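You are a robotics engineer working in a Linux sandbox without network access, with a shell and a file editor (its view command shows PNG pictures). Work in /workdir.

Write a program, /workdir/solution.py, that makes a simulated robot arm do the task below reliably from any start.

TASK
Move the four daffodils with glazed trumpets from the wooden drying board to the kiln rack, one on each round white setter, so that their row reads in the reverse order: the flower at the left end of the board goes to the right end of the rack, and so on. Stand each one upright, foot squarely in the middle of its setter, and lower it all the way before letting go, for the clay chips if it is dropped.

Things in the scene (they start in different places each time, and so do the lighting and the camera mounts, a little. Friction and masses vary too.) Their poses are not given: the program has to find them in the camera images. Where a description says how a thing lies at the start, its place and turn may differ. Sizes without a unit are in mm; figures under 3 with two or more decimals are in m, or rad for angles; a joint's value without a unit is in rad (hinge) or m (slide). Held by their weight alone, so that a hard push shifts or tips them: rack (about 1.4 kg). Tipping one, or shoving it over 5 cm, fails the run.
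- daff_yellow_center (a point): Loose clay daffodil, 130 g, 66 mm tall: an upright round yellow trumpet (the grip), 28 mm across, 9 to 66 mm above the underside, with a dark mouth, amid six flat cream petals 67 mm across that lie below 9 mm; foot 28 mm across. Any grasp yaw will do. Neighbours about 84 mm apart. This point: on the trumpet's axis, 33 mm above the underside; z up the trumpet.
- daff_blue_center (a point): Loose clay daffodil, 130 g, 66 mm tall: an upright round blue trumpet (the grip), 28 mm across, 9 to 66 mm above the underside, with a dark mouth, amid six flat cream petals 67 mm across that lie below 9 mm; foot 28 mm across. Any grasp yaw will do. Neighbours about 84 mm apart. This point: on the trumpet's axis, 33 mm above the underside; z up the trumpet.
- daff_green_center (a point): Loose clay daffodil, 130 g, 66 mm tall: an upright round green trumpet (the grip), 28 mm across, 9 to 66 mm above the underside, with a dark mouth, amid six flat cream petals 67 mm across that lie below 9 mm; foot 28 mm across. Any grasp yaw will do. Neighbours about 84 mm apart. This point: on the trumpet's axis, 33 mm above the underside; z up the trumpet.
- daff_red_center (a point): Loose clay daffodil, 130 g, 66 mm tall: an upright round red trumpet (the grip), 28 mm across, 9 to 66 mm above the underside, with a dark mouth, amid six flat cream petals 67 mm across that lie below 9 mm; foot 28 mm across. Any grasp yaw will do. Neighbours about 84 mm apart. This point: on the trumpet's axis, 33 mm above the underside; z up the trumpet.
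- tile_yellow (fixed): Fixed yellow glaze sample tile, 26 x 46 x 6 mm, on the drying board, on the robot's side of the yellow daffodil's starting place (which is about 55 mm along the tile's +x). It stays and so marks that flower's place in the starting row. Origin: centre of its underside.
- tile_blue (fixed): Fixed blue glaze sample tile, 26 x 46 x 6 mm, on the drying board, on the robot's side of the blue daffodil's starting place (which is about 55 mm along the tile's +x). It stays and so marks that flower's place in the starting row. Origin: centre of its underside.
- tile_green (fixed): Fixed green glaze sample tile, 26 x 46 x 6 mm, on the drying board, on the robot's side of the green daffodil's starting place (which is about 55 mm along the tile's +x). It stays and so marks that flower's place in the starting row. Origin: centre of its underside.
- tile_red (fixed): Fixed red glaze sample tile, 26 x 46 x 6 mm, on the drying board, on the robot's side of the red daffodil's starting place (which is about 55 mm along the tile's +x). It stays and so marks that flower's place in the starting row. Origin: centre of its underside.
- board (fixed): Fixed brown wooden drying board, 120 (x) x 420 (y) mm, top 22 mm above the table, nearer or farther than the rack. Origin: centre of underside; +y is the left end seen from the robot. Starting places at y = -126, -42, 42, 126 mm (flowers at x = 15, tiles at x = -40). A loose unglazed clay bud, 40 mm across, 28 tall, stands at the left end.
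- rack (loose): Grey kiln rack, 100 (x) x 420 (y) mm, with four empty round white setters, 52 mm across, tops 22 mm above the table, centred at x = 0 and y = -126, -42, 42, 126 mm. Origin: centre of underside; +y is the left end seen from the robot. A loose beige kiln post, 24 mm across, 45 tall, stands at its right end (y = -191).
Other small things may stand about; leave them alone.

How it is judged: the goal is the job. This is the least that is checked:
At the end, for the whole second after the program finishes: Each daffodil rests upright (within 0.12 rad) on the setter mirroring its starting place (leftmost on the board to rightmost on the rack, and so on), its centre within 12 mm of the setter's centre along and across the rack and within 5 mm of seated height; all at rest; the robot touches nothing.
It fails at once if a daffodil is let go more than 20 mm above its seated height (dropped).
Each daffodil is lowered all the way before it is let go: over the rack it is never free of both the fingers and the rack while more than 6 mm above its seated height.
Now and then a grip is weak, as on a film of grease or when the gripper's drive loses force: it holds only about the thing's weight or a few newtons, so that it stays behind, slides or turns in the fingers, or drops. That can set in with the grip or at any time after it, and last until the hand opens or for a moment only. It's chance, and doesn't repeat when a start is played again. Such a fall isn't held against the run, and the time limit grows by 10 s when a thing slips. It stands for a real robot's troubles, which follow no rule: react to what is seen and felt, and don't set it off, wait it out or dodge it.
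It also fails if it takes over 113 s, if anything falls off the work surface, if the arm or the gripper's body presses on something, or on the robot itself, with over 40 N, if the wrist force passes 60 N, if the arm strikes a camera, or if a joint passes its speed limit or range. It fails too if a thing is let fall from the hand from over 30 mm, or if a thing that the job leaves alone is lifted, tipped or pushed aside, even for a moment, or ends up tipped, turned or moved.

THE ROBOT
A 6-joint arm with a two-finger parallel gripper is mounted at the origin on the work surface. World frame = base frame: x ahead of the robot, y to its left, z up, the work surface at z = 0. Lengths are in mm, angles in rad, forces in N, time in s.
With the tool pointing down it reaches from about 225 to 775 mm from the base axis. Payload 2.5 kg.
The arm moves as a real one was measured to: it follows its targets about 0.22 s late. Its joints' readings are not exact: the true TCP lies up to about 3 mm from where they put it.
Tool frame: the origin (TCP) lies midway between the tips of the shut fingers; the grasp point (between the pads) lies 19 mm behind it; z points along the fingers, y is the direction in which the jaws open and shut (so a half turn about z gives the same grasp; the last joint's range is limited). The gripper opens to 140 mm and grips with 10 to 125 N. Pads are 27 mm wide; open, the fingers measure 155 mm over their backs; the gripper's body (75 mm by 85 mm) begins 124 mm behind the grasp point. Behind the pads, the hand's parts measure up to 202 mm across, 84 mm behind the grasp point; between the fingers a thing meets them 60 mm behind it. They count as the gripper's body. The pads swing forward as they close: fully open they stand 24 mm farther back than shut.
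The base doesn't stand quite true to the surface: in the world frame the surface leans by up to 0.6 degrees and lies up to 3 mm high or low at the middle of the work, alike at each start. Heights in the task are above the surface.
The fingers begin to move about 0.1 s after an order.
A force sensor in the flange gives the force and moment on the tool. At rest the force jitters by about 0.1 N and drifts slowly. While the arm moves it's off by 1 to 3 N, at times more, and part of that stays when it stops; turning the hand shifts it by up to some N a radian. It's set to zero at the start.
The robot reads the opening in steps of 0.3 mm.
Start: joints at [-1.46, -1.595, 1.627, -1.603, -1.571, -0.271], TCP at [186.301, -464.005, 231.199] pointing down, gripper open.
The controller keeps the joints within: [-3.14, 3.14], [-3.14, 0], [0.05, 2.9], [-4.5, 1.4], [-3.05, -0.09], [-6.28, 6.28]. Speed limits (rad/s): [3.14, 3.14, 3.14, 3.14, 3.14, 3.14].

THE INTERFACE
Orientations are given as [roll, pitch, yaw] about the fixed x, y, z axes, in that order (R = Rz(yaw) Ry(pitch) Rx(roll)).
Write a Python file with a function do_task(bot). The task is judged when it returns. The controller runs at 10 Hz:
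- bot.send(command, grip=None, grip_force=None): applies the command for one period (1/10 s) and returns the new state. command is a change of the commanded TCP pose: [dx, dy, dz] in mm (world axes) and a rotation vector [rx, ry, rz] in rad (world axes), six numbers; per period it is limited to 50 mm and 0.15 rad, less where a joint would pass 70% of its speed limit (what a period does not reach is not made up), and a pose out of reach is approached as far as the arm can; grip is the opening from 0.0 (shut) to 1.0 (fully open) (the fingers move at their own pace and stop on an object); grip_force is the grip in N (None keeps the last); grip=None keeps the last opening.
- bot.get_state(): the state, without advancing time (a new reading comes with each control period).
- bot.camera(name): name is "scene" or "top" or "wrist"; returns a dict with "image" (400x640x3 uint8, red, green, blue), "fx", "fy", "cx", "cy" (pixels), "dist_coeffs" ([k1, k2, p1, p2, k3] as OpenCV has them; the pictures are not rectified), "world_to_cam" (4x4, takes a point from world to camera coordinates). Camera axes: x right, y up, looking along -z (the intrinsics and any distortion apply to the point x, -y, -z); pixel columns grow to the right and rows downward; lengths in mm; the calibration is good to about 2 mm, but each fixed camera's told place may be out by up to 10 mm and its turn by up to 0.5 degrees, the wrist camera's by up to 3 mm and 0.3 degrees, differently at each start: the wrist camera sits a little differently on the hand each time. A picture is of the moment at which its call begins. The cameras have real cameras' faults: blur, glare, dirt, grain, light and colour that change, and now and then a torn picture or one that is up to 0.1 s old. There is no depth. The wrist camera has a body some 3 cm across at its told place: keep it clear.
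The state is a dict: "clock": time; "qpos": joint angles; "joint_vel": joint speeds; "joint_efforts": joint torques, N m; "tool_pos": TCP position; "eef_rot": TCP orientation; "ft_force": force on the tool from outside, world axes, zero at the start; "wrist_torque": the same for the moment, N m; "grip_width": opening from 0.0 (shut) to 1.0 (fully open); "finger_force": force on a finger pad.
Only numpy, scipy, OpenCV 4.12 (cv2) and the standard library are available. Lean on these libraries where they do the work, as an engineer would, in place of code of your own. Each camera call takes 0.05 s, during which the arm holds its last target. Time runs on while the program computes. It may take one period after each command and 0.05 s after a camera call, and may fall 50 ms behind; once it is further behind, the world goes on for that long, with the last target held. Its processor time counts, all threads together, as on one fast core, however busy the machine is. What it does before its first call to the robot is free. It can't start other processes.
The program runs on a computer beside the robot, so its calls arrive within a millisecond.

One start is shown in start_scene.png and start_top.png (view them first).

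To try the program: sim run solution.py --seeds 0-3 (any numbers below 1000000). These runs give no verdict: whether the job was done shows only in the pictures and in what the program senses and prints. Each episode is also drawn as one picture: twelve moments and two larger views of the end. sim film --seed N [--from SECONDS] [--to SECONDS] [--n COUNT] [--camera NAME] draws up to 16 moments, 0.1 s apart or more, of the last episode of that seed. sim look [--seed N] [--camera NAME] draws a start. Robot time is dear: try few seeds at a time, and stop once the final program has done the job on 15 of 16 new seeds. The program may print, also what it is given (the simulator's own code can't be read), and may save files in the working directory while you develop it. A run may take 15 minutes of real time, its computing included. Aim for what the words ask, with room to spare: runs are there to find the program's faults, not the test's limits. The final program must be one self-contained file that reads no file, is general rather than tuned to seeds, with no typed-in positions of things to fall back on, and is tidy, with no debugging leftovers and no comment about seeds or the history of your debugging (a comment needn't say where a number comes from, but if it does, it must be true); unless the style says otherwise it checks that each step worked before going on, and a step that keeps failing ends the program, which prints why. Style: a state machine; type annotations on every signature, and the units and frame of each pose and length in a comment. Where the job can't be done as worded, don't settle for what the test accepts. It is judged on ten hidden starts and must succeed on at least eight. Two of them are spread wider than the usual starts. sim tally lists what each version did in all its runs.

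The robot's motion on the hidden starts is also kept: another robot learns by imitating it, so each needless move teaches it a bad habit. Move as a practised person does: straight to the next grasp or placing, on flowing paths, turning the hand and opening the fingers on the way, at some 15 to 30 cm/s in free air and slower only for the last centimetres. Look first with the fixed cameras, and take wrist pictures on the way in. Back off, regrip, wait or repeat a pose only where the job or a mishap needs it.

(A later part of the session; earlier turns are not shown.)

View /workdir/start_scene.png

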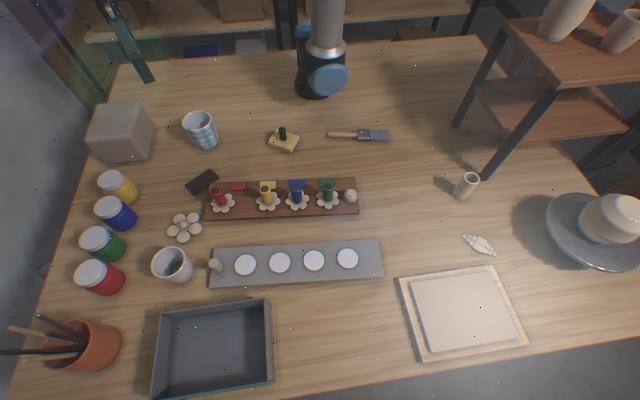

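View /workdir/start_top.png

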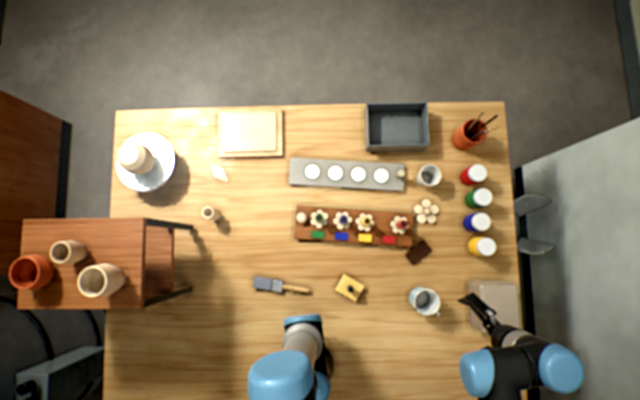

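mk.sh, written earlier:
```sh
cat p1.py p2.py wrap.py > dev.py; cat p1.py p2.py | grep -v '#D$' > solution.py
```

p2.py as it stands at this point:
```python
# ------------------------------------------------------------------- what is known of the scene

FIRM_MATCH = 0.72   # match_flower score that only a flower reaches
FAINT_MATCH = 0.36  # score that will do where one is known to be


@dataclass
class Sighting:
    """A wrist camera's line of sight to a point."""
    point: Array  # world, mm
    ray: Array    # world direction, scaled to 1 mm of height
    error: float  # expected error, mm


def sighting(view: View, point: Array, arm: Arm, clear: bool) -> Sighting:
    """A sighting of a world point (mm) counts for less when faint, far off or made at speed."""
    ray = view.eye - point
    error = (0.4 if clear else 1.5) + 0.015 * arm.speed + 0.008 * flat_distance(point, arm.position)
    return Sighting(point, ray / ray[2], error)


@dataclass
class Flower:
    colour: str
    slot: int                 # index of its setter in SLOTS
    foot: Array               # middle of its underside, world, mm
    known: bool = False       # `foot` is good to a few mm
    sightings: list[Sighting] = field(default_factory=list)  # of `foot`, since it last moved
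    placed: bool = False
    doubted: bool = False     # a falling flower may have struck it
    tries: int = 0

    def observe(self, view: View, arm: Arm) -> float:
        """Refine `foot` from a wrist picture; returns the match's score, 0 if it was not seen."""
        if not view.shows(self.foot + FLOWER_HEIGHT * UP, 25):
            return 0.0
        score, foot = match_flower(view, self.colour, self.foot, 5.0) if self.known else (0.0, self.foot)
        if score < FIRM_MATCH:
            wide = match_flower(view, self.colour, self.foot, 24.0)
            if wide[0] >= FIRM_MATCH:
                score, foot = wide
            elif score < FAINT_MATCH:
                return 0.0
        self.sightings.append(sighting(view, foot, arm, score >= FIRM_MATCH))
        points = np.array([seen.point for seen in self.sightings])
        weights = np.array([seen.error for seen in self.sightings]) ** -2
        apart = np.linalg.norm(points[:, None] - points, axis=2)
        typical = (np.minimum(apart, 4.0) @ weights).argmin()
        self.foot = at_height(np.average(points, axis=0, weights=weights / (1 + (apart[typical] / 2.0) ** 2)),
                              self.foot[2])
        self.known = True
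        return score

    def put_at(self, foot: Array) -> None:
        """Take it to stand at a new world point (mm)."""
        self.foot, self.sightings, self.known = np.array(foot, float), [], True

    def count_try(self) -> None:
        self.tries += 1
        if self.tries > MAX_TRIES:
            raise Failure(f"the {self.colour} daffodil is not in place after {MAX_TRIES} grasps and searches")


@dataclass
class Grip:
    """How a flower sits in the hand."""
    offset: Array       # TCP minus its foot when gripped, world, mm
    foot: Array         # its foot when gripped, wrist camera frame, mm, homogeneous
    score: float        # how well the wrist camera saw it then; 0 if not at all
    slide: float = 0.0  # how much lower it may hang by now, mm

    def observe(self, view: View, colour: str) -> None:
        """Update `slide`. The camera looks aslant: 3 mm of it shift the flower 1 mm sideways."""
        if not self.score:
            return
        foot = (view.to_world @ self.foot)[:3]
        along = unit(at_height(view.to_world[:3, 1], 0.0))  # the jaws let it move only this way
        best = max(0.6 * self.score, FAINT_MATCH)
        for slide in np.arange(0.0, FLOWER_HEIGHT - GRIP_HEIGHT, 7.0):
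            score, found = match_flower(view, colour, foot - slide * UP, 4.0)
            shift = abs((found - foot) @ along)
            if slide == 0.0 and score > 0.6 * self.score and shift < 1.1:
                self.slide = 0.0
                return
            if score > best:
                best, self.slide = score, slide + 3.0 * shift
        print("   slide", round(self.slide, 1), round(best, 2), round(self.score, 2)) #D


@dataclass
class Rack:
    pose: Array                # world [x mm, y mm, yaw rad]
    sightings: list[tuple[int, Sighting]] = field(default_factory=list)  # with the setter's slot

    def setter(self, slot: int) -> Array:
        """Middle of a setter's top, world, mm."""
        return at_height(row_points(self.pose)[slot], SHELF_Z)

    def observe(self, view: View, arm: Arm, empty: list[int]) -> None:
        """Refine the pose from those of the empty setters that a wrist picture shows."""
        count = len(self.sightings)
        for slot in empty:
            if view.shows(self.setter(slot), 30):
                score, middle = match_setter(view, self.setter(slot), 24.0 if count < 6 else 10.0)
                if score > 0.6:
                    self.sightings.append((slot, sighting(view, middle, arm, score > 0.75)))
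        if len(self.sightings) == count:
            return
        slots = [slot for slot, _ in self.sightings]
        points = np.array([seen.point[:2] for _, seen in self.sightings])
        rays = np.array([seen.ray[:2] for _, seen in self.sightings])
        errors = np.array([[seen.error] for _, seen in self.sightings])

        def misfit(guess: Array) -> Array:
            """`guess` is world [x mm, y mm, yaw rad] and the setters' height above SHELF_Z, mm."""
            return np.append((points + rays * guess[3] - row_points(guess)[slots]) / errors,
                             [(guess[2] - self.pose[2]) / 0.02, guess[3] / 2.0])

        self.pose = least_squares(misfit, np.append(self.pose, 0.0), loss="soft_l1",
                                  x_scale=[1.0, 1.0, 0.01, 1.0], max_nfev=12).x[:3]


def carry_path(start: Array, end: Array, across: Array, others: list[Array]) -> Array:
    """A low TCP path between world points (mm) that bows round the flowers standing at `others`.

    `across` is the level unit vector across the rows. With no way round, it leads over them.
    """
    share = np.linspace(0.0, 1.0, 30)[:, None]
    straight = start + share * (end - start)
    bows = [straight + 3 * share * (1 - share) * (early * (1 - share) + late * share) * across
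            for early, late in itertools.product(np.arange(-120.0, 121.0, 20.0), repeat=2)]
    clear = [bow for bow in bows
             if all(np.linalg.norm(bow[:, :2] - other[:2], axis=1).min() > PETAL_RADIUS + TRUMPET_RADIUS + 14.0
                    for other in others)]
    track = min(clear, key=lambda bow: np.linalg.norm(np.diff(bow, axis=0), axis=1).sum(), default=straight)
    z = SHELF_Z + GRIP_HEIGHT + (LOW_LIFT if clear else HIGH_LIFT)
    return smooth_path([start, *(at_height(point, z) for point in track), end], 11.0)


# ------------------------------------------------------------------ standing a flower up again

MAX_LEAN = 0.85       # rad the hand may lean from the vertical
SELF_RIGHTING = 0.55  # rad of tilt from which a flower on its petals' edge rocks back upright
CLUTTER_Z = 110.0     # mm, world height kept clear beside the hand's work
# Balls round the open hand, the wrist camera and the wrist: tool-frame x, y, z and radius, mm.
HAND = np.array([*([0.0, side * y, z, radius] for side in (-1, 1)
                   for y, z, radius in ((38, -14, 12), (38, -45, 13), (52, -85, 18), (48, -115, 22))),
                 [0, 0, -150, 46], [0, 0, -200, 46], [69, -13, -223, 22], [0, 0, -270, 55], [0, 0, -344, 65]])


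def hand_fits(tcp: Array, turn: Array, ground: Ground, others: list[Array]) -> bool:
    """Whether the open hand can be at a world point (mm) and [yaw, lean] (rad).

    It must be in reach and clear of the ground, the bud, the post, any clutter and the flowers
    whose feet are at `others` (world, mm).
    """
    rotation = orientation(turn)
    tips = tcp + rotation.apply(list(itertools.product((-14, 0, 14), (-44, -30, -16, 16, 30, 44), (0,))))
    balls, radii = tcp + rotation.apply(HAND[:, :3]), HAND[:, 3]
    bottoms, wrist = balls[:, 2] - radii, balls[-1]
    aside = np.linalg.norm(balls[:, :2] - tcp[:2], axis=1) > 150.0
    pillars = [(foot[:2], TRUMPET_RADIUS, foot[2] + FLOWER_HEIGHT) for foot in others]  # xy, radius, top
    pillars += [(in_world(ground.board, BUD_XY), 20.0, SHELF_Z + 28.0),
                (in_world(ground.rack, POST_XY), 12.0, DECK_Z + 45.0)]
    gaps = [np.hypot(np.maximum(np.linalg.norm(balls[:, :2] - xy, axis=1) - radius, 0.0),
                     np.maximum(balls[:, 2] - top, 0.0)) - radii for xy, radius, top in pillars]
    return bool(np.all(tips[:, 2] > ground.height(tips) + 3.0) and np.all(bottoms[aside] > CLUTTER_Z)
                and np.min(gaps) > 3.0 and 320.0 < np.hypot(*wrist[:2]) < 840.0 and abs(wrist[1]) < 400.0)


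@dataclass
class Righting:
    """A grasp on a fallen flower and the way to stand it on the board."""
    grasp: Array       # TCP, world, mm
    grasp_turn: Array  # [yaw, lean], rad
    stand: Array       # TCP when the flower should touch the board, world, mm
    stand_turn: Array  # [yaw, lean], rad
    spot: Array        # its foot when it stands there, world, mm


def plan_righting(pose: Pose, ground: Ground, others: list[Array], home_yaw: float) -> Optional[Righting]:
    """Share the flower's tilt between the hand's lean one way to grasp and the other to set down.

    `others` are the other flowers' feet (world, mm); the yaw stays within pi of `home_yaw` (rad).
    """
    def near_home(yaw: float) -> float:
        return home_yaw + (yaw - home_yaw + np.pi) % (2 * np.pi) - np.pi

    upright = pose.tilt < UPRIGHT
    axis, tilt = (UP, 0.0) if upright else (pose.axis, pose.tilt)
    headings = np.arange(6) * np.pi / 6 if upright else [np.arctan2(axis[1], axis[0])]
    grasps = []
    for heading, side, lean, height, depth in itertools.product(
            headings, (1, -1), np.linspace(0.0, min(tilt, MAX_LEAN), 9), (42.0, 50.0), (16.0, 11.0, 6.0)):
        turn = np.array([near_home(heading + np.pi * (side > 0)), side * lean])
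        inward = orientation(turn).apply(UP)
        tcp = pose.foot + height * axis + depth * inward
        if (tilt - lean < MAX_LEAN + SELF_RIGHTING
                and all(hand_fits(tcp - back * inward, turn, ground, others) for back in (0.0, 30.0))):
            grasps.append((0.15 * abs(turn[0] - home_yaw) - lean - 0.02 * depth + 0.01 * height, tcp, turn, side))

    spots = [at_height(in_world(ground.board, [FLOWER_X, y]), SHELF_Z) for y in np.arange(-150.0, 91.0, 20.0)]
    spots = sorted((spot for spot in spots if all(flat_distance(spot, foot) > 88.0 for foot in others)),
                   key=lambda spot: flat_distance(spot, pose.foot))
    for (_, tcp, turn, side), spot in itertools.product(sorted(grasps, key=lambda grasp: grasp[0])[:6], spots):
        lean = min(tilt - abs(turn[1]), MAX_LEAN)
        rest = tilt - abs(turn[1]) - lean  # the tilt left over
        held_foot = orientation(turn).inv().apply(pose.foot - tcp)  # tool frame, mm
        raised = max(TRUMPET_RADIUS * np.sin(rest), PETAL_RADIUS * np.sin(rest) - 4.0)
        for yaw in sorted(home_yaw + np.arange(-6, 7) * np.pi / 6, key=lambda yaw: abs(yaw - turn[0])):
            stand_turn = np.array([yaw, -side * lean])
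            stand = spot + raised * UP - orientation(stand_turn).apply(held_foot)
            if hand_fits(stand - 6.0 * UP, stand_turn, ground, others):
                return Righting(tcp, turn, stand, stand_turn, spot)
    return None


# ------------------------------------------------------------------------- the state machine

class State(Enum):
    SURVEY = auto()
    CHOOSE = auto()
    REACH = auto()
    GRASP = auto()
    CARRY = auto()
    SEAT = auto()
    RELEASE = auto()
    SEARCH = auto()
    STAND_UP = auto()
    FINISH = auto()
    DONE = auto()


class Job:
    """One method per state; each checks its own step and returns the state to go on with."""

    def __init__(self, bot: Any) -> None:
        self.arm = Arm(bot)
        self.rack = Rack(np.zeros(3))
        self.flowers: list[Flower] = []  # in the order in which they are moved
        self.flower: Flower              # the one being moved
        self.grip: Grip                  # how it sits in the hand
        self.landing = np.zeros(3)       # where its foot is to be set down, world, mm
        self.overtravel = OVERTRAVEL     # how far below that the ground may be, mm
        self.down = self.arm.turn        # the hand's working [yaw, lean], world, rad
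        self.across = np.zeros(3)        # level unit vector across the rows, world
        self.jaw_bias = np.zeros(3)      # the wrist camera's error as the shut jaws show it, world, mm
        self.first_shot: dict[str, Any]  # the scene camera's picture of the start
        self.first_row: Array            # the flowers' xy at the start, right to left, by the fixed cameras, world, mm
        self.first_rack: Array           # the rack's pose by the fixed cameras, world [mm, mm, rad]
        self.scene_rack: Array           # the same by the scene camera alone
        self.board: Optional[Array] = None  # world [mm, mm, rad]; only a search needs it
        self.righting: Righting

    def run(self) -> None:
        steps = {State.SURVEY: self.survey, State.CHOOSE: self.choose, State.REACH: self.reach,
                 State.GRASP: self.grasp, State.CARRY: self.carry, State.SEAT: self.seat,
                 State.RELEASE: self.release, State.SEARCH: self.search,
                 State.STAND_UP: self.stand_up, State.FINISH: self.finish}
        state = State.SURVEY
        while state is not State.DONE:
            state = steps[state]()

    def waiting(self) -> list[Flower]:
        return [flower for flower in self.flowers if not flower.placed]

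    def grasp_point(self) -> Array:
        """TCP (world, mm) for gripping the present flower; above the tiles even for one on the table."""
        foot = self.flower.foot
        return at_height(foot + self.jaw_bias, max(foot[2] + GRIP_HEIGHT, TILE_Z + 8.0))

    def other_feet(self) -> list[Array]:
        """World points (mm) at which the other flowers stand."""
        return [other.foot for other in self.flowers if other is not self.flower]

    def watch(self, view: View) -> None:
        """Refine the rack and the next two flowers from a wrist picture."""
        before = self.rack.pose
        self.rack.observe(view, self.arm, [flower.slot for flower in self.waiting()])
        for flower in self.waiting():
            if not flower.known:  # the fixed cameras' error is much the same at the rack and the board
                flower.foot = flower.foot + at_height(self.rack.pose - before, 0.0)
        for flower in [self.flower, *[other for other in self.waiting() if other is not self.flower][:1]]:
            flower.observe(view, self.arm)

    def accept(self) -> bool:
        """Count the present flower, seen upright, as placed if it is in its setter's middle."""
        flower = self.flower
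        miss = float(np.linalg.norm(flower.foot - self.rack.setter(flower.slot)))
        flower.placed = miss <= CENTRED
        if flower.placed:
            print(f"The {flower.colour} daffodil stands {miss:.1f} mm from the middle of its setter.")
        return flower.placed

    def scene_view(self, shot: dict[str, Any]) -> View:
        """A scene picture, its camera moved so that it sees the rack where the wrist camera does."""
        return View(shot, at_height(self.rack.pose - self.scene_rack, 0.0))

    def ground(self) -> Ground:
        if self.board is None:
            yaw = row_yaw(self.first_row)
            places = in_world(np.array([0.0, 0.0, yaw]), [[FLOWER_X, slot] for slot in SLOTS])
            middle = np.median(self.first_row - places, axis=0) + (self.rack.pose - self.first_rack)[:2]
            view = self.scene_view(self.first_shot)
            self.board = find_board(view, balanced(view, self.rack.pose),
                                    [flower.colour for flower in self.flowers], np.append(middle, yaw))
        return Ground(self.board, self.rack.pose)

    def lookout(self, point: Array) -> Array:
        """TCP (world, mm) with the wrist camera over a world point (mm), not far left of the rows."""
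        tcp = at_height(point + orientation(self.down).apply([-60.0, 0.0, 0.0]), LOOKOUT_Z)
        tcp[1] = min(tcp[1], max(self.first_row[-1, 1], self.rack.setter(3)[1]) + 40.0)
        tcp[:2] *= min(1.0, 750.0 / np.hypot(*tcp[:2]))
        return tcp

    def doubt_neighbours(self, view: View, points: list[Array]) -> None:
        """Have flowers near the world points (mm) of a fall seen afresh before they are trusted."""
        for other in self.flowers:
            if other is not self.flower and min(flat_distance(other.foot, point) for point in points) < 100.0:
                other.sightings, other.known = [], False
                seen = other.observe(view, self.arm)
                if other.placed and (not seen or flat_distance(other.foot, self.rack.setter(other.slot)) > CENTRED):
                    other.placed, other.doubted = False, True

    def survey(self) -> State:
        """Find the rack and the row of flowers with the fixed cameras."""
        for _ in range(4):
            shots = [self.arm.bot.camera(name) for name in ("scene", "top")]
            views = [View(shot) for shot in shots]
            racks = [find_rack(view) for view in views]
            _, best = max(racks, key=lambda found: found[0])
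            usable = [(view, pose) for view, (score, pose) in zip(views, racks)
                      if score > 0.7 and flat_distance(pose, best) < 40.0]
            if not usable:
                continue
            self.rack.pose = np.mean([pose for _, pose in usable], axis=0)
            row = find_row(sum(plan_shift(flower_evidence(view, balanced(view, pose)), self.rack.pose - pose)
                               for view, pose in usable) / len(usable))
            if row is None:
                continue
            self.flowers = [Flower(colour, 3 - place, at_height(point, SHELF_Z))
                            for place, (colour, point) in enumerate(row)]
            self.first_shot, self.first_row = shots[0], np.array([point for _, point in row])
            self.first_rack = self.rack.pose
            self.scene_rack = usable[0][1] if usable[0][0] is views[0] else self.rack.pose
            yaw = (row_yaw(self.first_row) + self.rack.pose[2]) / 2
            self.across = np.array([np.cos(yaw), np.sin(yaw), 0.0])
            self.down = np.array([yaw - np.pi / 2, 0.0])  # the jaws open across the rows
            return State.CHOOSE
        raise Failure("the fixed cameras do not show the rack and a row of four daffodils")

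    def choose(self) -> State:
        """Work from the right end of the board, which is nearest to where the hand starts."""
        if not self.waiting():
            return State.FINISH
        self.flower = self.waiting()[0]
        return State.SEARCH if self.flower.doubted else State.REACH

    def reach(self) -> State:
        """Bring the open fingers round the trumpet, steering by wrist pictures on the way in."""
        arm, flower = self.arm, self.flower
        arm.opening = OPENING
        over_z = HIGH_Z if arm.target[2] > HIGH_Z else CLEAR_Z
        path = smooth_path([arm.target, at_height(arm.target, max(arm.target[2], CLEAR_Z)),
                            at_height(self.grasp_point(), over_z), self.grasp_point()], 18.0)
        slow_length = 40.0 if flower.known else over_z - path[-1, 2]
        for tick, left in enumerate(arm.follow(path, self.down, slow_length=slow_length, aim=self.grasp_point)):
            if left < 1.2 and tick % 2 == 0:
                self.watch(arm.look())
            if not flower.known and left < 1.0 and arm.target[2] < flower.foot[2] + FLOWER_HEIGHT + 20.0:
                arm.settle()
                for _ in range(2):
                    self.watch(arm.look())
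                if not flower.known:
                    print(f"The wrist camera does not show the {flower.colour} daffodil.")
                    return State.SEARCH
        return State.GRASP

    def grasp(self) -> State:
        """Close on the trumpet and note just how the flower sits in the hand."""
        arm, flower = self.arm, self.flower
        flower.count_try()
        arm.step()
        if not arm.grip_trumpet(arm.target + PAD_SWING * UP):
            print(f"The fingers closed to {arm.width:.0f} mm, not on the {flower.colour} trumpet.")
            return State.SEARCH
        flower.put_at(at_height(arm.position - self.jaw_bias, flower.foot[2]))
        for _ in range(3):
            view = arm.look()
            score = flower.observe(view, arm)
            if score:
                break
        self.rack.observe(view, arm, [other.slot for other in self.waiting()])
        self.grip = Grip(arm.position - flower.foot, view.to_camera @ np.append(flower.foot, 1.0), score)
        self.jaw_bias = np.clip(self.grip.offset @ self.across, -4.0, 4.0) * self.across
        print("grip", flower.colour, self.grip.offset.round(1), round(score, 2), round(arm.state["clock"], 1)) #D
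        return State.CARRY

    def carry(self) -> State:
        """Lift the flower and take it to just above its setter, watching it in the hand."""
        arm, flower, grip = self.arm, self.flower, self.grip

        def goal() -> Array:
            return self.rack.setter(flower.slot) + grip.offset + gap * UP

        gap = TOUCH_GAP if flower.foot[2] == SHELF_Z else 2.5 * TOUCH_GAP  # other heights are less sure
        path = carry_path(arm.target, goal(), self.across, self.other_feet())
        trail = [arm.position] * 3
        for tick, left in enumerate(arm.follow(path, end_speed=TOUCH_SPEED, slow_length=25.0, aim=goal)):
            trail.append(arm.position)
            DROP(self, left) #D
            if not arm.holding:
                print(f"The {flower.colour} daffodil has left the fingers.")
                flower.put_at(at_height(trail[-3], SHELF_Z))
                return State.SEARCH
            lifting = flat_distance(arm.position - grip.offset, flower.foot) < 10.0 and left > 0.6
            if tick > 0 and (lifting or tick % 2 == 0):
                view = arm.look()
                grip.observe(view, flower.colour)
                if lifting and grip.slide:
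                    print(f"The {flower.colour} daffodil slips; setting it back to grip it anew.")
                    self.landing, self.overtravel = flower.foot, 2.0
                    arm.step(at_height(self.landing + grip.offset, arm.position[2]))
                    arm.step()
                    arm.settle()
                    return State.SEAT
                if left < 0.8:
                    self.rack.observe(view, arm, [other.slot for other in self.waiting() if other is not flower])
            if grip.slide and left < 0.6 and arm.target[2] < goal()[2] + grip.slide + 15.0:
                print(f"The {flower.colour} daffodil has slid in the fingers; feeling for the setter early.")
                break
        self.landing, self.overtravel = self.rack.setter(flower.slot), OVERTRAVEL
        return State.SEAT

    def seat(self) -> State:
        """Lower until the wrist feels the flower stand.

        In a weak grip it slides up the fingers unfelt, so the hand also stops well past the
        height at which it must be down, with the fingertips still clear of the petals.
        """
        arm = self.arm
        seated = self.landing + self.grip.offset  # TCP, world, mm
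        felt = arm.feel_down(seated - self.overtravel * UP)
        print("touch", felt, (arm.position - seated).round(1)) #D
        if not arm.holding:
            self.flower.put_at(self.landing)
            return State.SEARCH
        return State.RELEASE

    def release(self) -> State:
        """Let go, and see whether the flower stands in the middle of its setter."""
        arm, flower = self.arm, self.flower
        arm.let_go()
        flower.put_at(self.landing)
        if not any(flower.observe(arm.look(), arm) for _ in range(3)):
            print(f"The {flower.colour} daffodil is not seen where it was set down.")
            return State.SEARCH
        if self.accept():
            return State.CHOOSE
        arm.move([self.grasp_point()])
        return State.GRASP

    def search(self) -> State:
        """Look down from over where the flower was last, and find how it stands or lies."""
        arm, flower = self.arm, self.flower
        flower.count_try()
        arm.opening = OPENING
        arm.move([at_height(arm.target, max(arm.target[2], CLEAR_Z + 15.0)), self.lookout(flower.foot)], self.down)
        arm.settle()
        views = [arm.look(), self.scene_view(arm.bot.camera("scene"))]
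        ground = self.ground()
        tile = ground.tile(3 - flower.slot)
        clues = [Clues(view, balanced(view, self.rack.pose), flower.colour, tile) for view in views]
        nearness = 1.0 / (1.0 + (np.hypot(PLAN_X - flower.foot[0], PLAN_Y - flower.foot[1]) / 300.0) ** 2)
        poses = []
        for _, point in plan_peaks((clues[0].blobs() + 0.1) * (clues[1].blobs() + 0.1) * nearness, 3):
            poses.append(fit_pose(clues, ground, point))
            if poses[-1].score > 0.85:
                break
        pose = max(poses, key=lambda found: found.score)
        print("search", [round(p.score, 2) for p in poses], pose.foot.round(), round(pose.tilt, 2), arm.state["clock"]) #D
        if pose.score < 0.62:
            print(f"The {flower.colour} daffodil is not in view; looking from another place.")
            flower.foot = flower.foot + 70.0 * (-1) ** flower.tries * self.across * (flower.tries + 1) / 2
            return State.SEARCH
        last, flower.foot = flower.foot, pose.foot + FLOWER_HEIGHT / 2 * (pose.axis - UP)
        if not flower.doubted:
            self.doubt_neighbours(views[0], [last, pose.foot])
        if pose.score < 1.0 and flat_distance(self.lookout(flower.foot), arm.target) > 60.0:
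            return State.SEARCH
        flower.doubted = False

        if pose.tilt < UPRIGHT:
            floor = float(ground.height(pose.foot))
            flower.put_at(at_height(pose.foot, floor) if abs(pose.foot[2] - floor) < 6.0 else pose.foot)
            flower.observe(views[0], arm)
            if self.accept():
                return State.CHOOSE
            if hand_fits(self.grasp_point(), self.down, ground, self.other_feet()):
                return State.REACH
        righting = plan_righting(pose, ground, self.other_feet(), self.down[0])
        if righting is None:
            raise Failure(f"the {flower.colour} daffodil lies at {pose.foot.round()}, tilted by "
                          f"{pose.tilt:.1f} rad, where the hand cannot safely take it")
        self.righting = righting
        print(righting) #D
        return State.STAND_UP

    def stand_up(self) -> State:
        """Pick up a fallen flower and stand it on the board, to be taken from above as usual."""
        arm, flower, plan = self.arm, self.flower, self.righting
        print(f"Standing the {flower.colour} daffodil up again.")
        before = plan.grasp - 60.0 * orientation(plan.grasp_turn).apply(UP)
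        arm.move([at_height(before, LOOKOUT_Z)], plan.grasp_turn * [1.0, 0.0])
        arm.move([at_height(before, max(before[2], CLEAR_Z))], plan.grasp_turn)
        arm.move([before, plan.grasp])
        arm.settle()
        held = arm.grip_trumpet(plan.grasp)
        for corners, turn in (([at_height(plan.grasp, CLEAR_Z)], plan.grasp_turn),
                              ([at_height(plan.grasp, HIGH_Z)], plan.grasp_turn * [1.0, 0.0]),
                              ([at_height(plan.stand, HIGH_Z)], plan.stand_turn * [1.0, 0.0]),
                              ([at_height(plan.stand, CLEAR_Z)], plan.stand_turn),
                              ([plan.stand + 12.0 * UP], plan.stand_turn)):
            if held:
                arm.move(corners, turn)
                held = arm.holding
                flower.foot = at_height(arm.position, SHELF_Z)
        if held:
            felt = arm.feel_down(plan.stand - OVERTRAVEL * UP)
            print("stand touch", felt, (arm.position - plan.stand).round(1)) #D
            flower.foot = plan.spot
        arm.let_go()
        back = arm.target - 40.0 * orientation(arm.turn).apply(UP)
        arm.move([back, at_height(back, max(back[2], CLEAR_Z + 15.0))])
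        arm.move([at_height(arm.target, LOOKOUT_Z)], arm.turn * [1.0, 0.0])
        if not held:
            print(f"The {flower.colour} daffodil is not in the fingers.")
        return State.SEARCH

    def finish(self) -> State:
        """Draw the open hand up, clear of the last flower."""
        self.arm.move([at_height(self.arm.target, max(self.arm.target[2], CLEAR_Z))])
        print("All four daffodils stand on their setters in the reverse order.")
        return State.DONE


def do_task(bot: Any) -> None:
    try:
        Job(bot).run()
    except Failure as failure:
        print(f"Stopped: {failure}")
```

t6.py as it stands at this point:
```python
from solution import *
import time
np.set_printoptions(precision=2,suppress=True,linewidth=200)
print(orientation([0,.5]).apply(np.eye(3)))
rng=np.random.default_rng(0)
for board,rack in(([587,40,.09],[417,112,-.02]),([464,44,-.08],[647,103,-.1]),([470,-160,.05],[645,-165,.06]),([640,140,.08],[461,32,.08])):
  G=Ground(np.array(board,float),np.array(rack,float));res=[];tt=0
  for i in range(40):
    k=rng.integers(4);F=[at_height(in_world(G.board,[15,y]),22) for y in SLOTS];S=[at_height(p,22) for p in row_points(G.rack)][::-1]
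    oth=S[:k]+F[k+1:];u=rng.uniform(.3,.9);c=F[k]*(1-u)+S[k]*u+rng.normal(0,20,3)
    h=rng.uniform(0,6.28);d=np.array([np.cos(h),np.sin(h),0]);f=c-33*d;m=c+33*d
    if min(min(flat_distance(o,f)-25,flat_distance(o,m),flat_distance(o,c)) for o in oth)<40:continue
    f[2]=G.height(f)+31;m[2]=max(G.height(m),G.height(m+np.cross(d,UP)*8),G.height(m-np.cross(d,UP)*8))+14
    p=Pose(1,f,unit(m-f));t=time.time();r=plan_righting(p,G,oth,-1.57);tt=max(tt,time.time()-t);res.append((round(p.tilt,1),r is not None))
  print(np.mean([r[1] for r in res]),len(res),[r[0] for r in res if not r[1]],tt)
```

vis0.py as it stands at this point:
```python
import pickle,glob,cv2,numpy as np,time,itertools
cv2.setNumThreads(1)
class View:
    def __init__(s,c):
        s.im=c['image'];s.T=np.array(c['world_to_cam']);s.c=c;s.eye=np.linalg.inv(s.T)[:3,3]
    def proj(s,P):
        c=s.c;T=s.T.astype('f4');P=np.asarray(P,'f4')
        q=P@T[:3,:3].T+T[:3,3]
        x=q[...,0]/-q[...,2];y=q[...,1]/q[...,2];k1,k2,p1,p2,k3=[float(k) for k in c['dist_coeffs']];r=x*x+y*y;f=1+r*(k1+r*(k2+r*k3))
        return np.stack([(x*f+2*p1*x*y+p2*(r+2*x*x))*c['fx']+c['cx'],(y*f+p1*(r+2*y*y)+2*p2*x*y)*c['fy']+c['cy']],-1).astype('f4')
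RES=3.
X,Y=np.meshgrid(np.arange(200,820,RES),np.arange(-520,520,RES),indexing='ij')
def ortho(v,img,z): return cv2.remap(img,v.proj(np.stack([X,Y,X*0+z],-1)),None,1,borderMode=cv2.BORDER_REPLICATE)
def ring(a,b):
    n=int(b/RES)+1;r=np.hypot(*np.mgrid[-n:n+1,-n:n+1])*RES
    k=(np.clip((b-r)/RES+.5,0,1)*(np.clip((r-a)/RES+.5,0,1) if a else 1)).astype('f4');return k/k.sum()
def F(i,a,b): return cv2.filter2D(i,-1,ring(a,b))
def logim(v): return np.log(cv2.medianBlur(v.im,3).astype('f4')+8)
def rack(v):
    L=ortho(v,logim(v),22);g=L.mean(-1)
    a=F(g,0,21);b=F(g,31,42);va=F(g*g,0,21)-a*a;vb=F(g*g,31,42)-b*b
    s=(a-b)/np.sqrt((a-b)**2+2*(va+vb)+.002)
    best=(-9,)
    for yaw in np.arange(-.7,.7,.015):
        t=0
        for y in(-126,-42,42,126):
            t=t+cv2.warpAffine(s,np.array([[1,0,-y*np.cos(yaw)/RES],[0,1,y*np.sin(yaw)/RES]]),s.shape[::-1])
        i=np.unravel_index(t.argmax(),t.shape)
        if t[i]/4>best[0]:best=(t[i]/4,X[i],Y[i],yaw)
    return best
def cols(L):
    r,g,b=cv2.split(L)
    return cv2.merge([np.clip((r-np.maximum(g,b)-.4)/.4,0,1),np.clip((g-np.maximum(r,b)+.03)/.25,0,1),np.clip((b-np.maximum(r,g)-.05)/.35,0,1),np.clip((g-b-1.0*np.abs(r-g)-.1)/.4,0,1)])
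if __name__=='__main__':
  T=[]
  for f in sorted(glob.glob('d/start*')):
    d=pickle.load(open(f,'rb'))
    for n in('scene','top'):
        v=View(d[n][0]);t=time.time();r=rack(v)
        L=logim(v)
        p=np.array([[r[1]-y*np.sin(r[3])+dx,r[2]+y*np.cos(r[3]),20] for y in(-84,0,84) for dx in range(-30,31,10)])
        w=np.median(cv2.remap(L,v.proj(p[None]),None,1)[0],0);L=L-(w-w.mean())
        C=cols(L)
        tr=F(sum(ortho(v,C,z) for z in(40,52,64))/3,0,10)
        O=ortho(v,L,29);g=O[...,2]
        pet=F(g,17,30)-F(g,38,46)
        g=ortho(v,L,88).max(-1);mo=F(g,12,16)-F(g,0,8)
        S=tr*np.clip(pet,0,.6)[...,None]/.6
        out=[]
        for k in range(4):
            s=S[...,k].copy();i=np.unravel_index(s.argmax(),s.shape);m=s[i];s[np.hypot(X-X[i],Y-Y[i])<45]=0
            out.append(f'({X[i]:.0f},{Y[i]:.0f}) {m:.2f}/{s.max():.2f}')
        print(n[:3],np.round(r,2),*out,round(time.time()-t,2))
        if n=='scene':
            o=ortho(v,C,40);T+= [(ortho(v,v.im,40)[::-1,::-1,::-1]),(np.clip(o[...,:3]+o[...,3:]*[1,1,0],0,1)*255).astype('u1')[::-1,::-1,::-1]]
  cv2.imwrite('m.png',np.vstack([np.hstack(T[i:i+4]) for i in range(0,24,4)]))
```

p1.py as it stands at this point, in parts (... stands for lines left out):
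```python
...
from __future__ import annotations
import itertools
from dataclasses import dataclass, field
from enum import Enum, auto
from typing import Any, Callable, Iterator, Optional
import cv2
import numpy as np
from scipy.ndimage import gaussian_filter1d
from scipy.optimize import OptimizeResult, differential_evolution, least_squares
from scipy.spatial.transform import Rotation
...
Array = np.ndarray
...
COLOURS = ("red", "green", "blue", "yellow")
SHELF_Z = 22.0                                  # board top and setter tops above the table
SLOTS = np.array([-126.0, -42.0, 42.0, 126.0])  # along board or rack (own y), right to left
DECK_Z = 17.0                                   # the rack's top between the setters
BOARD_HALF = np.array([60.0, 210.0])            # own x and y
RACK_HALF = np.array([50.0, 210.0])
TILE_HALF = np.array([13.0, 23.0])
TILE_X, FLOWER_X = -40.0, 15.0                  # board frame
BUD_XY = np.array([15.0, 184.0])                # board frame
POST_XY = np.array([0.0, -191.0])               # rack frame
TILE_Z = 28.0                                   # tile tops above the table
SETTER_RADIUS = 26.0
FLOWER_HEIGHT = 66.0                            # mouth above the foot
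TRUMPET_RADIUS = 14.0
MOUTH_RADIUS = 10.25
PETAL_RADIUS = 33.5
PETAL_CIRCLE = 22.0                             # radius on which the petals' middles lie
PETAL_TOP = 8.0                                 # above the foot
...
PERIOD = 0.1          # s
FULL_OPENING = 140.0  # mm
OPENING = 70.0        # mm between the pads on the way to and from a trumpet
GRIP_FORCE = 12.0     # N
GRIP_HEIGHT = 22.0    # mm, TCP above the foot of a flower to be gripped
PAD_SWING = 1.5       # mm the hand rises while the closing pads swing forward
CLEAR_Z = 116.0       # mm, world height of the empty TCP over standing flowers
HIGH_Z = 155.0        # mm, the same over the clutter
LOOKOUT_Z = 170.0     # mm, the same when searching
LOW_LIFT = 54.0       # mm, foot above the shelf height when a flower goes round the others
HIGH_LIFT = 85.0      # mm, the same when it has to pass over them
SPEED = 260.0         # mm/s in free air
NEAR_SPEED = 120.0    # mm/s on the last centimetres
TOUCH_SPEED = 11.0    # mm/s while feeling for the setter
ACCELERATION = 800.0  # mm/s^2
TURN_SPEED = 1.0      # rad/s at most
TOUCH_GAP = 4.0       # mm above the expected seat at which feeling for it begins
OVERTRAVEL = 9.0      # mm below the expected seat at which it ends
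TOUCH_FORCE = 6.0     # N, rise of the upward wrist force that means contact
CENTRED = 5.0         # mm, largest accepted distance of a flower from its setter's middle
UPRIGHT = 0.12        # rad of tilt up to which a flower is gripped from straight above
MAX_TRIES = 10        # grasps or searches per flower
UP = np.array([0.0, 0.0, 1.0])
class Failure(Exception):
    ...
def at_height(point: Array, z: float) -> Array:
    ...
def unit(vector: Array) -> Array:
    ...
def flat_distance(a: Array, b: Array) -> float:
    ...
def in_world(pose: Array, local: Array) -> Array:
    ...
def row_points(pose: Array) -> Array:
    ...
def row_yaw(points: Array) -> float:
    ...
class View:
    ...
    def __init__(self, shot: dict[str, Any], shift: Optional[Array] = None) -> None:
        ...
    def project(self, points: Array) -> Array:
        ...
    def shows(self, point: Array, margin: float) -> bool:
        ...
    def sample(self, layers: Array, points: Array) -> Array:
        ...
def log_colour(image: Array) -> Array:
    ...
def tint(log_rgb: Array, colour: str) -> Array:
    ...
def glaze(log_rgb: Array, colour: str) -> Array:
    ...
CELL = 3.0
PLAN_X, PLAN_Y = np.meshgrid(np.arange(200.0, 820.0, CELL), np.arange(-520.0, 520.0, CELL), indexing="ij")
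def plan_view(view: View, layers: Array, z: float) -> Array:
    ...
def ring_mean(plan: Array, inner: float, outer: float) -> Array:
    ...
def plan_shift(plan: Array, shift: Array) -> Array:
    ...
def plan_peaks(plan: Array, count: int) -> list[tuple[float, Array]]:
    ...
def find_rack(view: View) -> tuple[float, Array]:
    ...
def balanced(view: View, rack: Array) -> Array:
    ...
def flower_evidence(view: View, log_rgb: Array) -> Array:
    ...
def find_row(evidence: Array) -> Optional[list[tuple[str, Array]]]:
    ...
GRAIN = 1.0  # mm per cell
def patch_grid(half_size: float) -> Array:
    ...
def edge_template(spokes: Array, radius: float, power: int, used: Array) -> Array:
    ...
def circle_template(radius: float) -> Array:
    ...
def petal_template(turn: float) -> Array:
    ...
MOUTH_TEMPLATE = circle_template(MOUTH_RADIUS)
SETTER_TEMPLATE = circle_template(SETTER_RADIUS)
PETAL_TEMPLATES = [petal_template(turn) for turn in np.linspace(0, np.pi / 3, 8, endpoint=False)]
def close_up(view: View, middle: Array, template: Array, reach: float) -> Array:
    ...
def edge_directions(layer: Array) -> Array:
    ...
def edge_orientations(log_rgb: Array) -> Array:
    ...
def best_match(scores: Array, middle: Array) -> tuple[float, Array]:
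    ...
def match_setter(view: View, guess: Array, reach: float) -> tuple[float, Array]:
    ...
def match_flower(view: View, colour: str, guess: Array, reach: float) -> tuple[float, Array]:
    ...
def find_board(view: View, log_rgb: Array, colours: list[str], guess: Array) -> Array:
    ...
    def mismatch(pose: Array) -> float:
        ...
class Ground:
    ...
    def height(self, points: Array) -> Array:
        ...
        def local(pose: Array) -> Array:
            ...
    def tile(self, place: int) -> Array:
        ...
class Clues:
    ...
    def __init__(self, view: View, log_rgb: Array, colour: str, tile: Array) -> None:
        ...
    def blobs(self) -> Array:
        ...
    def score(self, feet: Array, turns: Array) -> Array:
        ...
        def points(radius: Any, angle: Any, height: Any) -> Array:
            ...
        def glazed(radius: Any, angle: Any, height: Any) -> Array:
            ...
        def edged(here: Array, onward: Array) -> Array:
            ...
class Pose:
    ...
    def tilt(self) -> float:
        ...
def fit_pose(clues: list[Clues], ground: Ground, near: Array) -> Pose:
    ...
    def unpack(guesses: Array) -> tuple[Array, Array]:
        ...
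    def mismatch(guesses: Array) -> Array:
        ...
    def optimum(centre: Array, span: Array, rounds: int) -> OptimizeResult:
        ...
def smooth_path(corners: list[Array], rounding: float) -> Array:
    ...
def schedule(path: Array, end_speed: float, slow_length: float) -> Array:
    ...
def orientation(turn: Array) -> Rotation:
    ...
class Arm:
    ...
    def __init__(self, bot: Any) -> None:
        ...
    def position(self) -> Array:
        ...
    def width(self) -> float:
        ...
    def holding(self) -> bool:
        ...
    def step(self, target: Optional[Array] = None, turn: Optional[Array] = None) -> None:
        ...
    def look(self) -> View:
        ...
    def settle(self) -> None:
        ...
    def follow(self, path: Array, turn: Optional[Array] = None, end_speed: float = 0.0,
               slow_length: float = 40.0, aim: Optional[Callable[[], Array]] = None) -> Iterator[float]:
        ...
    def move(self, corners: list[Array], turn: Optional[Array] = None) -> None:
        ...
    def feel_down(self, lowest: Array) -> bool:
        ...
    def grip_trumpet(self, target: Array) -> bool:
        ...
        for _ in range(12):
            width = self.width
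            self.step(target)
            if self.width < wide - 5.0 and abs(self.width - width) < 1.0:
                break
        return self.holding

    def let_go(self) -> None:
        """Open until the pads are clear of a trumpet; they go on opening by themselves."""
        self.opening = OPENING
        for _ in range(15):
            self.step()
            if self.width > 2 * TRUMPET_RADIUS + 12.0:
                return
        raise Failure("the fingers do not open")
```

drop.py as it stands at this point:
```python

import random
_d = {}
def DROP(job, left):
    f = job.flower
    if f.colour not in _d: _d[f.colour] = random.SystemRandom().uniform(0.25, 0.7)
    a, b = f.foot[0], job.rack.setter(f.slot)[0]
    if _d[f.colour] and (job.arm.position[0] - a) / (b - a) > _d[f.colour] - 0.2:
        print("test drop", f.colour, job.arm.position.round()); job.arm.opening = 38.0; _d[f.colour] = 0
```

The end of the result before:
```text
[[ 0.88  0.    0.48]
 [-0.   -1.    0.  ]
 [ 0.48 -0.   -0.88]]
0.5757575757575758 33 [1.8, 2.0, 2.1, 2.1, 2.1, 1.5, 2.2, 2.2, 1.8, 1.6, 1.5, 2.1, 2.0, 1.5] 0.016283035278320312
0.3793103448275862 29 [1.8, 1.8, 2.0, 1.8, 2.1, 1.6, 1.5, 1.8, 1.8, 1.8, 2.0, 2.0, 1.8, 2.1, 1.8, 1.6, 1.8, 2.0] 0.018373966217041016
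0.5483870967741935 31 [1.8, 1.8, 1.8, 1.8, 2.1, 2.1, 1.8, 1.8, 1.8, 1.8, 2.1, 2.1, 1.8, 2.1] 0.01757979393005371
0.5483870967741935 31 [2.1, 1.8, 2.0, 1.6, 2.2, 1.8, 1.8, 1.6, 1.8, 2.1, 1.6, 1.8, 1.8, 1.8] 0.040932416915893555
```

```bash
cd /workdir; python3 - <<'E'
s=open('p2.py').read()
def rep(a,b,n=1):
    global s
    assert s.count(a)>=1,a
    s=s.replace(a,b)
a=s.index("def plan_righting");b=s.index("# ------------------------------------------------------------------------- the state machine")
s=s[:a]+'''def tilted_grasps(pose: Pose, ground: Ground, others: list[Array], home_yaw: float) -> list[tuple[Array, Array, int]]:
    """Grasps that fit, best first: (TCP in world mm, [yaw, lean] in rad, sign of a lean to the mouth).

    `others` are the other flowers' feet (world, mm); the yaw stays within pi of `home_yaw` (rad).
    """
    headings = np.arange(6) * np.pi / 6 if pose.tilt < UPRIGHT else [np.arctan2(pose.axis[1], pose.axis[0])]
    grasps = []
    for heading, side, lean in itertools.product(headings, (1, -1), np.arange(0.0, min(pose.tilt, MAX_LEAN) + 0.01, 0.05)):
        swing = (heading + np.pi * (side > 0) - home_yaw + np.pi) % (2 * np.pi) - np.pi
        turn = np.array([home_yaw + swing, side * lean])
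        inward = orientation(turn).apply(UP)
        for depth, height in itertools.product((16.0, 10.0, 5.0), (42.0, 50.0, 35.0)):  # mm past and up the axis
            tcp = pose.foot + height * pose.axis + depth * inward
            if all(hand_fits(tcp - back * inward, turn, ground, others) for back in (0.0, 30.0)):
                grasps.append((0.1 * abs(swing) - lean - 0.015 * depth, (tcp, turn, side)))
                break
    return [grasp for _, grasp in sorted(grasps, key=lambda rated: rated[0])]


def plan_righting(pose: Pose, ground: Ground, others: list[Array], home_yaw: float) -> Optional[Righting]:
    """Share the flower's tilt between the hand's lean one way to grasp and the other to set down.

    Where there is no room to lean far enough, the plan is to lay it where there is. `others` are
    the other flowers' feet (world, mm); the yaw stays within pi of `home_yaw` (rad).
    """
    grasps = tilted_grasps(pose, ground, others, home_yaw)
    spots = [at_height(in_world(ground.board, [FLOWER_X, y]), SHELF_Z) for y in np.arange(-150.0, 91.0, 20.0)]
    spots = sorted((spot for spot in spots if all(flat_distance(spot, foot) > 88.0 for foot in others)),
                   key=lambda spot: flat_distance(spot, pose.foot))
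    for final_tilt in (0.0, LYING):
        for (tcp, turn, side), spot in itertools.product(grasps[:6], spots):
            to_go = pose.tilt - abs(turn[1]) - final_tilt
            lean = float(np.clip(to_go, -MAX_LEAN, MAX_LEAN))
            if abs(to_go - lean) > (0.1 if final_tilt else SELF_RIGHTING):
                continue
            tilt = final_tilt + to_go - lean
            raised = max(TRUMPET_RADIUS * np.sin(tilt), (PETAL_RADIUS - 1.0) * np.sin(tilt) - 4.0 * np.cos(tilt))
            held_foot = orientation(turn).inv().apply(pose.foot - tcp)  # tool frame, mm
            if final_tilt:  # along the board, its mouth to the right
                foot, yaws = spot + raised * UP, [home_yaw + np.pi * (side > 0) * np.sign(turn[0] - home_yaw + 1e-6)]
            else:
                foot, yaws = spot + raised * UP, home_yaw + np.arange(-6, 7) * np.pi / 6
            for yaw in sorted(yaws, key=lambda yaw: abs(yaw - turn[0])):
                stand_turn = np.array([yaw, -side * lean])
                stand = foot - orientation(stand_turn).apply(held_foot)
                if hand_fits(stand, stand_turn, ground, others):
                    return Righting(tcp, turn, stand, stand_turn, spot)
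    return None


'''+s[b:]
rep("CLUTTER_Z = 110.0 ","LYING = 1.88          # rad of tilt of a flower on its side on a flat surface\nCLUTTER_Z = 105.0 ")
rep("np.arange(-150.0, 91.0, 20.0)","np.arange(-140.0, 101.0, 20.0)")
rep('''            if final_tilt:  # along the board, its mouth to the right
                foot, yaws = spot + raised * UP, [home_yaw + np.pi * (side > 0) * np.sign(turn[0] - home_yaw + 1e-6)]
            else:
                foot, yaws = spot + raised * UP, home_yaw + np.arange(-6, 7) * np.pi / 6
''','''            if final_tilt:  # along the board, its mouth to the right
                yaws = home_yaw + np.array([-np.pi, np.pi]) * (side > 0)
            else:
                yaws = home_yaw + np.arange(-6, 7) * np.pi / 6
''')
rep("stand = foot - orientation","stand = spot + raised * UP - orientation")
rep("if hand_fits(stand, stand_turn, ground, others):","if hand_fits(stand + 3.0 * UP, stand_turn, ground, others):")
open('p2.py','w').write(s)
s=open('t6.py').read()
s=s.replace("res.append((round(p.tilt,1),r is not None))","res.append((round(p.tilt,1),r is not None,r is not None and abs(p.tilt-abs(r.grasp_turn[1])-abs(r.stand_turn[1]))<.56,len(tilted_grasps(p,G,oth,-1.57))))").replace("len(res),[r[0] for","np.mean([r[2] for r in res]),len(res),[(r[0],r[3]) for")
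s+='''
  for k in range(4):
   for y in(-140,-60,20):
    oth=S[:k]+F[k+1:];f=at_height(in_world(G.board,[15,y]),54)
    if min(flat_distance(f,o) for o in oth)<88:continue
    p=Pose(1,f,np.array([0,-np.sin(1.88),np.cos(1.88)]));r=plan_righting(p,G,oth,-1.57);print('   ',k,y,r and (r.grasp_turn,r.stand_turn))
'''
open('t6.py','w').write(s)
E
sh mk.sh; python3 t6.py
```

```text
[[ 0.88  0.    0.48]
 [-0.   -1.    0.  ]
 [ 0.48 -0.   -0.88]]
0.7575757575757576 0.6060606060606061 33 [(1.8, 0), (2.1, 0), (2.1, 0), (1.5, 0), (1.8, 0), (1.5, 0), (2.1, 0), (1.5, 0)] 0.08363103866577148
    0 -140 (array([-1.57, -0.8 ]), array([-1.57,  0.85]))
    1 -140 (array([-1.57, -0.8 ]), array([-1.57,  0.85]))
    1 -60 (array([-1.57, -0.85]), array([-1.57,  0.85]))
    2 -140 (array([-1.57, -0.8 ]), array([-1.57,  0.85]))
    2 -60 (array([-1.57, -0.85]), array([-1.57,  0.85]))
    2 20 (array([-1.57, -0.85]), array([-1.57,  0.85]))
    3 -140 (array([-1.57, -0.8 ]), array([-1.57,  0.85]))
    3 -60 (array([-1.57, -0.85]), array([-1.57,  0.85]))
    3 20 (array([-1.57, -0.85]), array([-1.57,  0.85]))
0.6896551724137931 0.4482758620689655 29 [(1.8, 0), (1.8, 0), (1.8, 0), (1.5, 0), (1.8, 0), (1.8, 0), (1.8, 0), (1.8, 0), (1.8, 0)] 0.07922172546386719
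    0 -140 (array([-1.57, -0.8 ]), array([-1.57,  0.85]))
    1 -140 (array([-1.57, -0.8 ]), array([-1.57,  0.85]))
    1 -60 (array([-1.57, -0.85]), array([-1.57,  0.85]))
    2 -140 (array([-1.57, -0.8 ]), array([-1.57,  0.85]))
    2 -60 (array([-1.57, -0.85]), array([-1.57,  0.85]))
    2 20 (array([-1.57, -0.85]), array([-1.57,  0.85]))
    3 -140 (array([-1.57, -0.8 ]), array([-1.57,  0.85]))
    3 -60 (array([-1.57, -0.85]), array([-1.57,  0.85]))
    3 20 (array([-1.57, -0.85]), array([-1.57,  0.85]))
0.7096774193548387 0.6129032258064516 31 [(1.8, 0), (1.8, 14), (1.8, 0), (1.8, 0), (1.8, 0), (1.8, 0), (1.8, 0), (1.8, 0), (1.8, 0)] 0.08021140098571777
    0 -140 (array([-1.57, -0.15]), array([-1.57, -0.15]))
    1 -140 (array([-1.57, -0.15]), array([-1.57, -0.15]))
    1 -60 (array([-1.57, -0.4 ]), array([-1.57, -0.4 ]))
    2 -140 (array([-1.57, -0.15]), array([-1.57, -0.15]))
    2 -60 (array([-1.57, -0.4 ]), array([-1.57, -0.4 ]))
    2 20 (array([-1.57, -0.65]), array([-1.57,  0.85]))
    3 -140 (array([-1.57, -0.15]), array([-1.57, -0.15]))
    3 -60 (array([-1.57, -0.4 ]), array([-1.57, -0.4 ]))
    3 20 (array([-1.57, -0.65]), array([-1.57,  0.85]))
0.7096774193548387 0.6451612903225806 31 [(2.1, 0), (1.8, 0), (1.8, 0), (1.8, 0), (1.6, 0), (1.8, 0), (1.8, 0), (1.8, 0), (1.8, 0)] 0.08063268661499023
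    0 -140 (array([-1.57, -0.85]), array([-1.57,  0.85]))
    1 -140 (array([-1.57, -0.85]), array([-1.57,  0.85]))
    1 -60 (array([-1.57, -0.85]), array([-1.57,  0.85]))
    2 -140 (array([-1.57, -0.85]), array([-1.57,  0.85]))
    2 -60 (array([-1.57, -0.85]), array([-1.57,  0.85]))
    2 20 (array([-1.57, -0.85]), array([-1.05,  0.85]))
    3 -140 (array([-1.57, -0.85]), array([-1.57,  0.85]))
    3 -60 (array([-1.57, -0.85]), array([-1.57,  0.85]))
    3 20 (array([-1.57, -0.85]), array([-1.05,  0.85]))
```

```bash
cd /workdir; python3 - <<'E'
s=open('p2.py').read()
def rep(a,b,n=1):
    global s
    assert s.count(a)>=1,a
    s=s.replace(a,b)
rep("(-44, -30, -16, 16, 30, 44)","(-34, -25, -16, 16, 25, 34)")
rep("((38, -14, 12), (38, -45, 13), (52, -85, 18), (48, -115, 22))","((29, -14, 12), (29, -45, 13), (44, -85, 18), (44, -115, 22))")
rep("CLUTTER_Z = 105.0 ","NARROW = 50.0         # mm between the pads round a fallen flower, where room is short\nCLUTTER_Z = 105.0 ")
rep("# Balls round the open hand,","# Balls round the hand at that opening,")
rep("abs(wrist[1]) < 400.0","-440.0 < wrist[1] < 400.0")
rep("(16.0, 10.0, 5.0)","(16.0, 10.0, 5.0, 1.0)")
rep('''    for final_tilt in (0.0, LYING):
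        for (tcp, turn, side), spot in itertools.product(grasps[:6], spots):''','''    for final_tilt, places in ((0.0, spots), (LYING, sorted(spots, key=lambda spot: abs(spot[1])))):
        for (tcp, turn, side), spot in itertools.product(grasps[:6], places):''')
rep('''        before = plan.grasp''','''        arm.opening = NARROW
        before = plan.grasp''')
rep('''        arm.opening = OPENING
        over_z''','''        arm.opening = OPENING if flower.foot[2] == SHELF_Z and not flower.tries else NARROW
        over_z''')
rep('''        arm.let_go()
        back''','''        arm.let_go(NARROW)
        back''')
rep("arm.let_go()","arm.let_go(OPENING)")
rep("if flower.foot[2] == SHELF_Z and not flower.tries else NARROW","if not flower.tries else NARROW")
open('p2.py','w').write(s)
s=open('p1.py').read()
rep('''    def let_go(self) -> None:
        """Open until the pads are clear of a trumpet; they go on opening by themselves."""
        self.opening = OPENING''','''    def let_go(self, opening: float) -> None:
        """Wait only until the pads are clear of a trumpet on their way to `opening` (mm)."""
        self.opening = opening''')
open('p1.py','w').write(s)
s=open('drop.py').read()
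rep("uniform(0.25, 0.7)","uniform(0.25, 0.8) * (f.slot in _w)");rep("_d = {}","_d = {}; _w = random.SystemRandom().sample(range(4), 3)")
open('drop.py','w').write(s)
E
sh mk.sh; python3 t6.py | grep -v '^  '; sim run devdrop.py --seeds 7-9
```

```text
[[ 0.88  0.    0.48]
 [-0.   -1.    0.  ]
 [ 0.48 -0.   -0.88]]
0.9393939393939394 0.8181818181818182 33 [(1.8, 0), (1.8, 0)] 0.07397341728210449
0.8275862068965517 0.7241379310344828 29 [(1.8, 0), (1.8, 0), (1.8, 0), (1.8, 0), (1.8, 0)] 0.05676674842834473
0.8387096774193549 0.6774193548387096 31 [(1.8, 0), (1.8, 0), (1.8, 0), (1.8, 0), (1.8, 0)] 0.08487606048583984
0.967741935483871 0.8709677419354839 31 [(1.8, 0)] 0.05726265907287598
seed 7: stopped at 30.03 s: the force at the wrist passed 60 N (30.03 s, 3.75 s of it while the program computed)
  peaks (forces smoothed over 0.04 s; joint_speed as a share of its limit): {'wrist_N': 61.71, 'joint_speed': 0.33}
  printed:
    grip blue [ 0.4  0.3 23.8] 1.32 4.2
    touch True [ 0.7  0.  -1.3]
    The blue daffodil stands 0.9 mm from the middle of its setter.
    grip red [ 0.3  0.5 23.3] 1.22 10.2
    test drop red [549.  34.  99.]
    The red daffodil has left the fingers.
    search [1.32] [496.  62.  22.] 0.0 13.0583
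    grip red [ 0.1  0.5 23.4] 1.16 16.1
    touch True [ 0.7 -0.1 -0.3]
    The red daffodil stands 0.6 mm from the middle of its setter.
    search [1.42] [473. 154.  23.] 0.02 19.775
    The blue daffodil stands 1.4 mm from the middle of its setter.
    grip yellow [ 0.2  0.1 23.6] 1.33 23.2
    test drop yellow [575.  26.  99.]
    The yellow daffodil has left the fingers.
    search [1.05] [546.  22.  15.] 0.34 26.1417
    Righting(grasp=array([550.68917262,  14.35185182,  39.39969366]), grasp_turn=array([-1.06373998, -0.3       ]), stand=array([661.92590735,  24.21516321,  48.0119921 ]), stand_turn=array([-1.04785128,  0.03871951]), spot=array([661.61657941,  24.7517447 ,  22.        ]))
    Standing the yellow daffodil up again.
    d/run1799227099054997708.pkl
seed 8: ran (80.99 s, 6.29 s of it while the program computed)
  peaks (forces smoothed over 0.04 s; joint_speed as a share of its limit): {'wrist_N': 17.42, 'joint_speed': 0.5}
  printed:
    grip yellow [ 0.1 -0.1 23.7] 1.18 4.3
    test drop yellow [506.  64.  96.]
    The yellow daffodil has left the fingers.
    search [1.15] [578. 106.  37.] 1.67 6.8
    Righting(grasp=array([610.81872003,  97.89682104,  32.43752902]), grasp_turn=array([-0.24474704, -0.55      ]), stand=array([492.6672663 ,  27.19872265,  59.90546232]), stand_turn=array([-1.03976276,  0.85      ]), spot=array([487.54435676,  35.92144542,  22.        ]))
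    Standing the yellow daffodil up again.
    stand touch True [ 0.5 -0.4 -4.1]
    search [1.62] [489.  36.  19.] 0.01 25.325
    grip yellow [ 0.2 -0.1 23.4] 1.31 28.0
    touch True [ 0.4  0.1 -0.5]
    The yellow daffodil stands 0.4 mm from the middle of its setter.
    grip blue [ 0.1  0.1 23.7] 1.34 33.3
    test drop blue [575. 133.  99.]
    The blue daffodil has left the fingers.
    search [1.38] [587. 147.  31.] 1.92 36.1083
    Righting(grasp=array([557.80315447, 143.31054258,  15.65949436]), grasp_turn=array([-3.02093016, -0.75      ]), stand=array([468.54086314, 115.69474446,  58.28642728]), stand_turn=array([-3.13415786,  0.85      ]), spot=array([483.20713633, 115.80378715,  22.        ]))
    Standing the blue daffodil up again.
    stand touch True [-0.1 -0.2 -2.1]
    search [1.43] [485. 118.  19.] 0.01 56.6333
    grip blue [-0.1  0.  23.3] 1.23 59.2
    touch True [ 0.6  0.  -0.1]
    The blue daffodil stands 0.6 mm from the middle of its setter.
    grip green [ 0.3  0.3 23.8] 1.09 64.1
    touch True [ 0.4 -0.   0.7]
    The green daffodil stands 0.6 mm from the middle of its setter.
    grip red [ 0.2  0.  23.8] 1.18 69.7
    test drop red [488. 268.  96.]
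    The red daffodil has left the fingers.
    search [1.54] [510. 211.  19.] 0.0 72.5083
    grip red [ 0.3  0.2 23.6] 1.23 75.3
    touch True [ 0.5 -0.1  0.8]
    The red daffodil stands 0.6 mm from the middle of its setter.
    All four daffodils stand on their setters in the reverse order.
    d/run1799227171022460224.pkl
seed 9: stopped at 16.93 s: the force at the wrist passed 60 N (16.93 s, 1.38 s of it while the program computed)
  peaks (forces smoothed over 0.04 s; joint_speed as a share of its limit): {'wrist_N': 63.78, 'joint_speed': 0.23}
  printed:
    grip yellow [ 2.3 -0.4 23.4] 1.15 4.8
       slide 16.0 1.16 1.15
    The yellow daffodil slips; setting it back to grip it anew.
    touch False [ 0.  -0.   0.1]
    grip yellow [ 2.2 -0.1 23.2] 1.17 7.9
       slide 16.2 1.17 1.17
    The yellow daffodil slips; setting it back to grip it anew.
    touch False [ 0.2 -0.   0.5]
    grip yellow [ 2.2 -0.  23.2] 1.17 11.0
    test drop yellow [580.  52.  98.]
    The yellow daffodil has left the fingers.
    search [0.93] [554. 104.   5.] 0.08 13.7667
    grip yellow [ 1.5 -0.4 38. ] 0.79 16.3
       slide 9.7 0.84 0.79
    The yellow daffodil slips; setting it back to grip it anew.
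    d/run1799227092623077636.pkl
seed 7 drawn, picture: /workdir/pics/film_28_7.png
seed 8 drawn, picture: /workdir/pics/film_28_8.png
seed 9 drawn, picture: /workdir/pics/film_28_9.png
3 run
```

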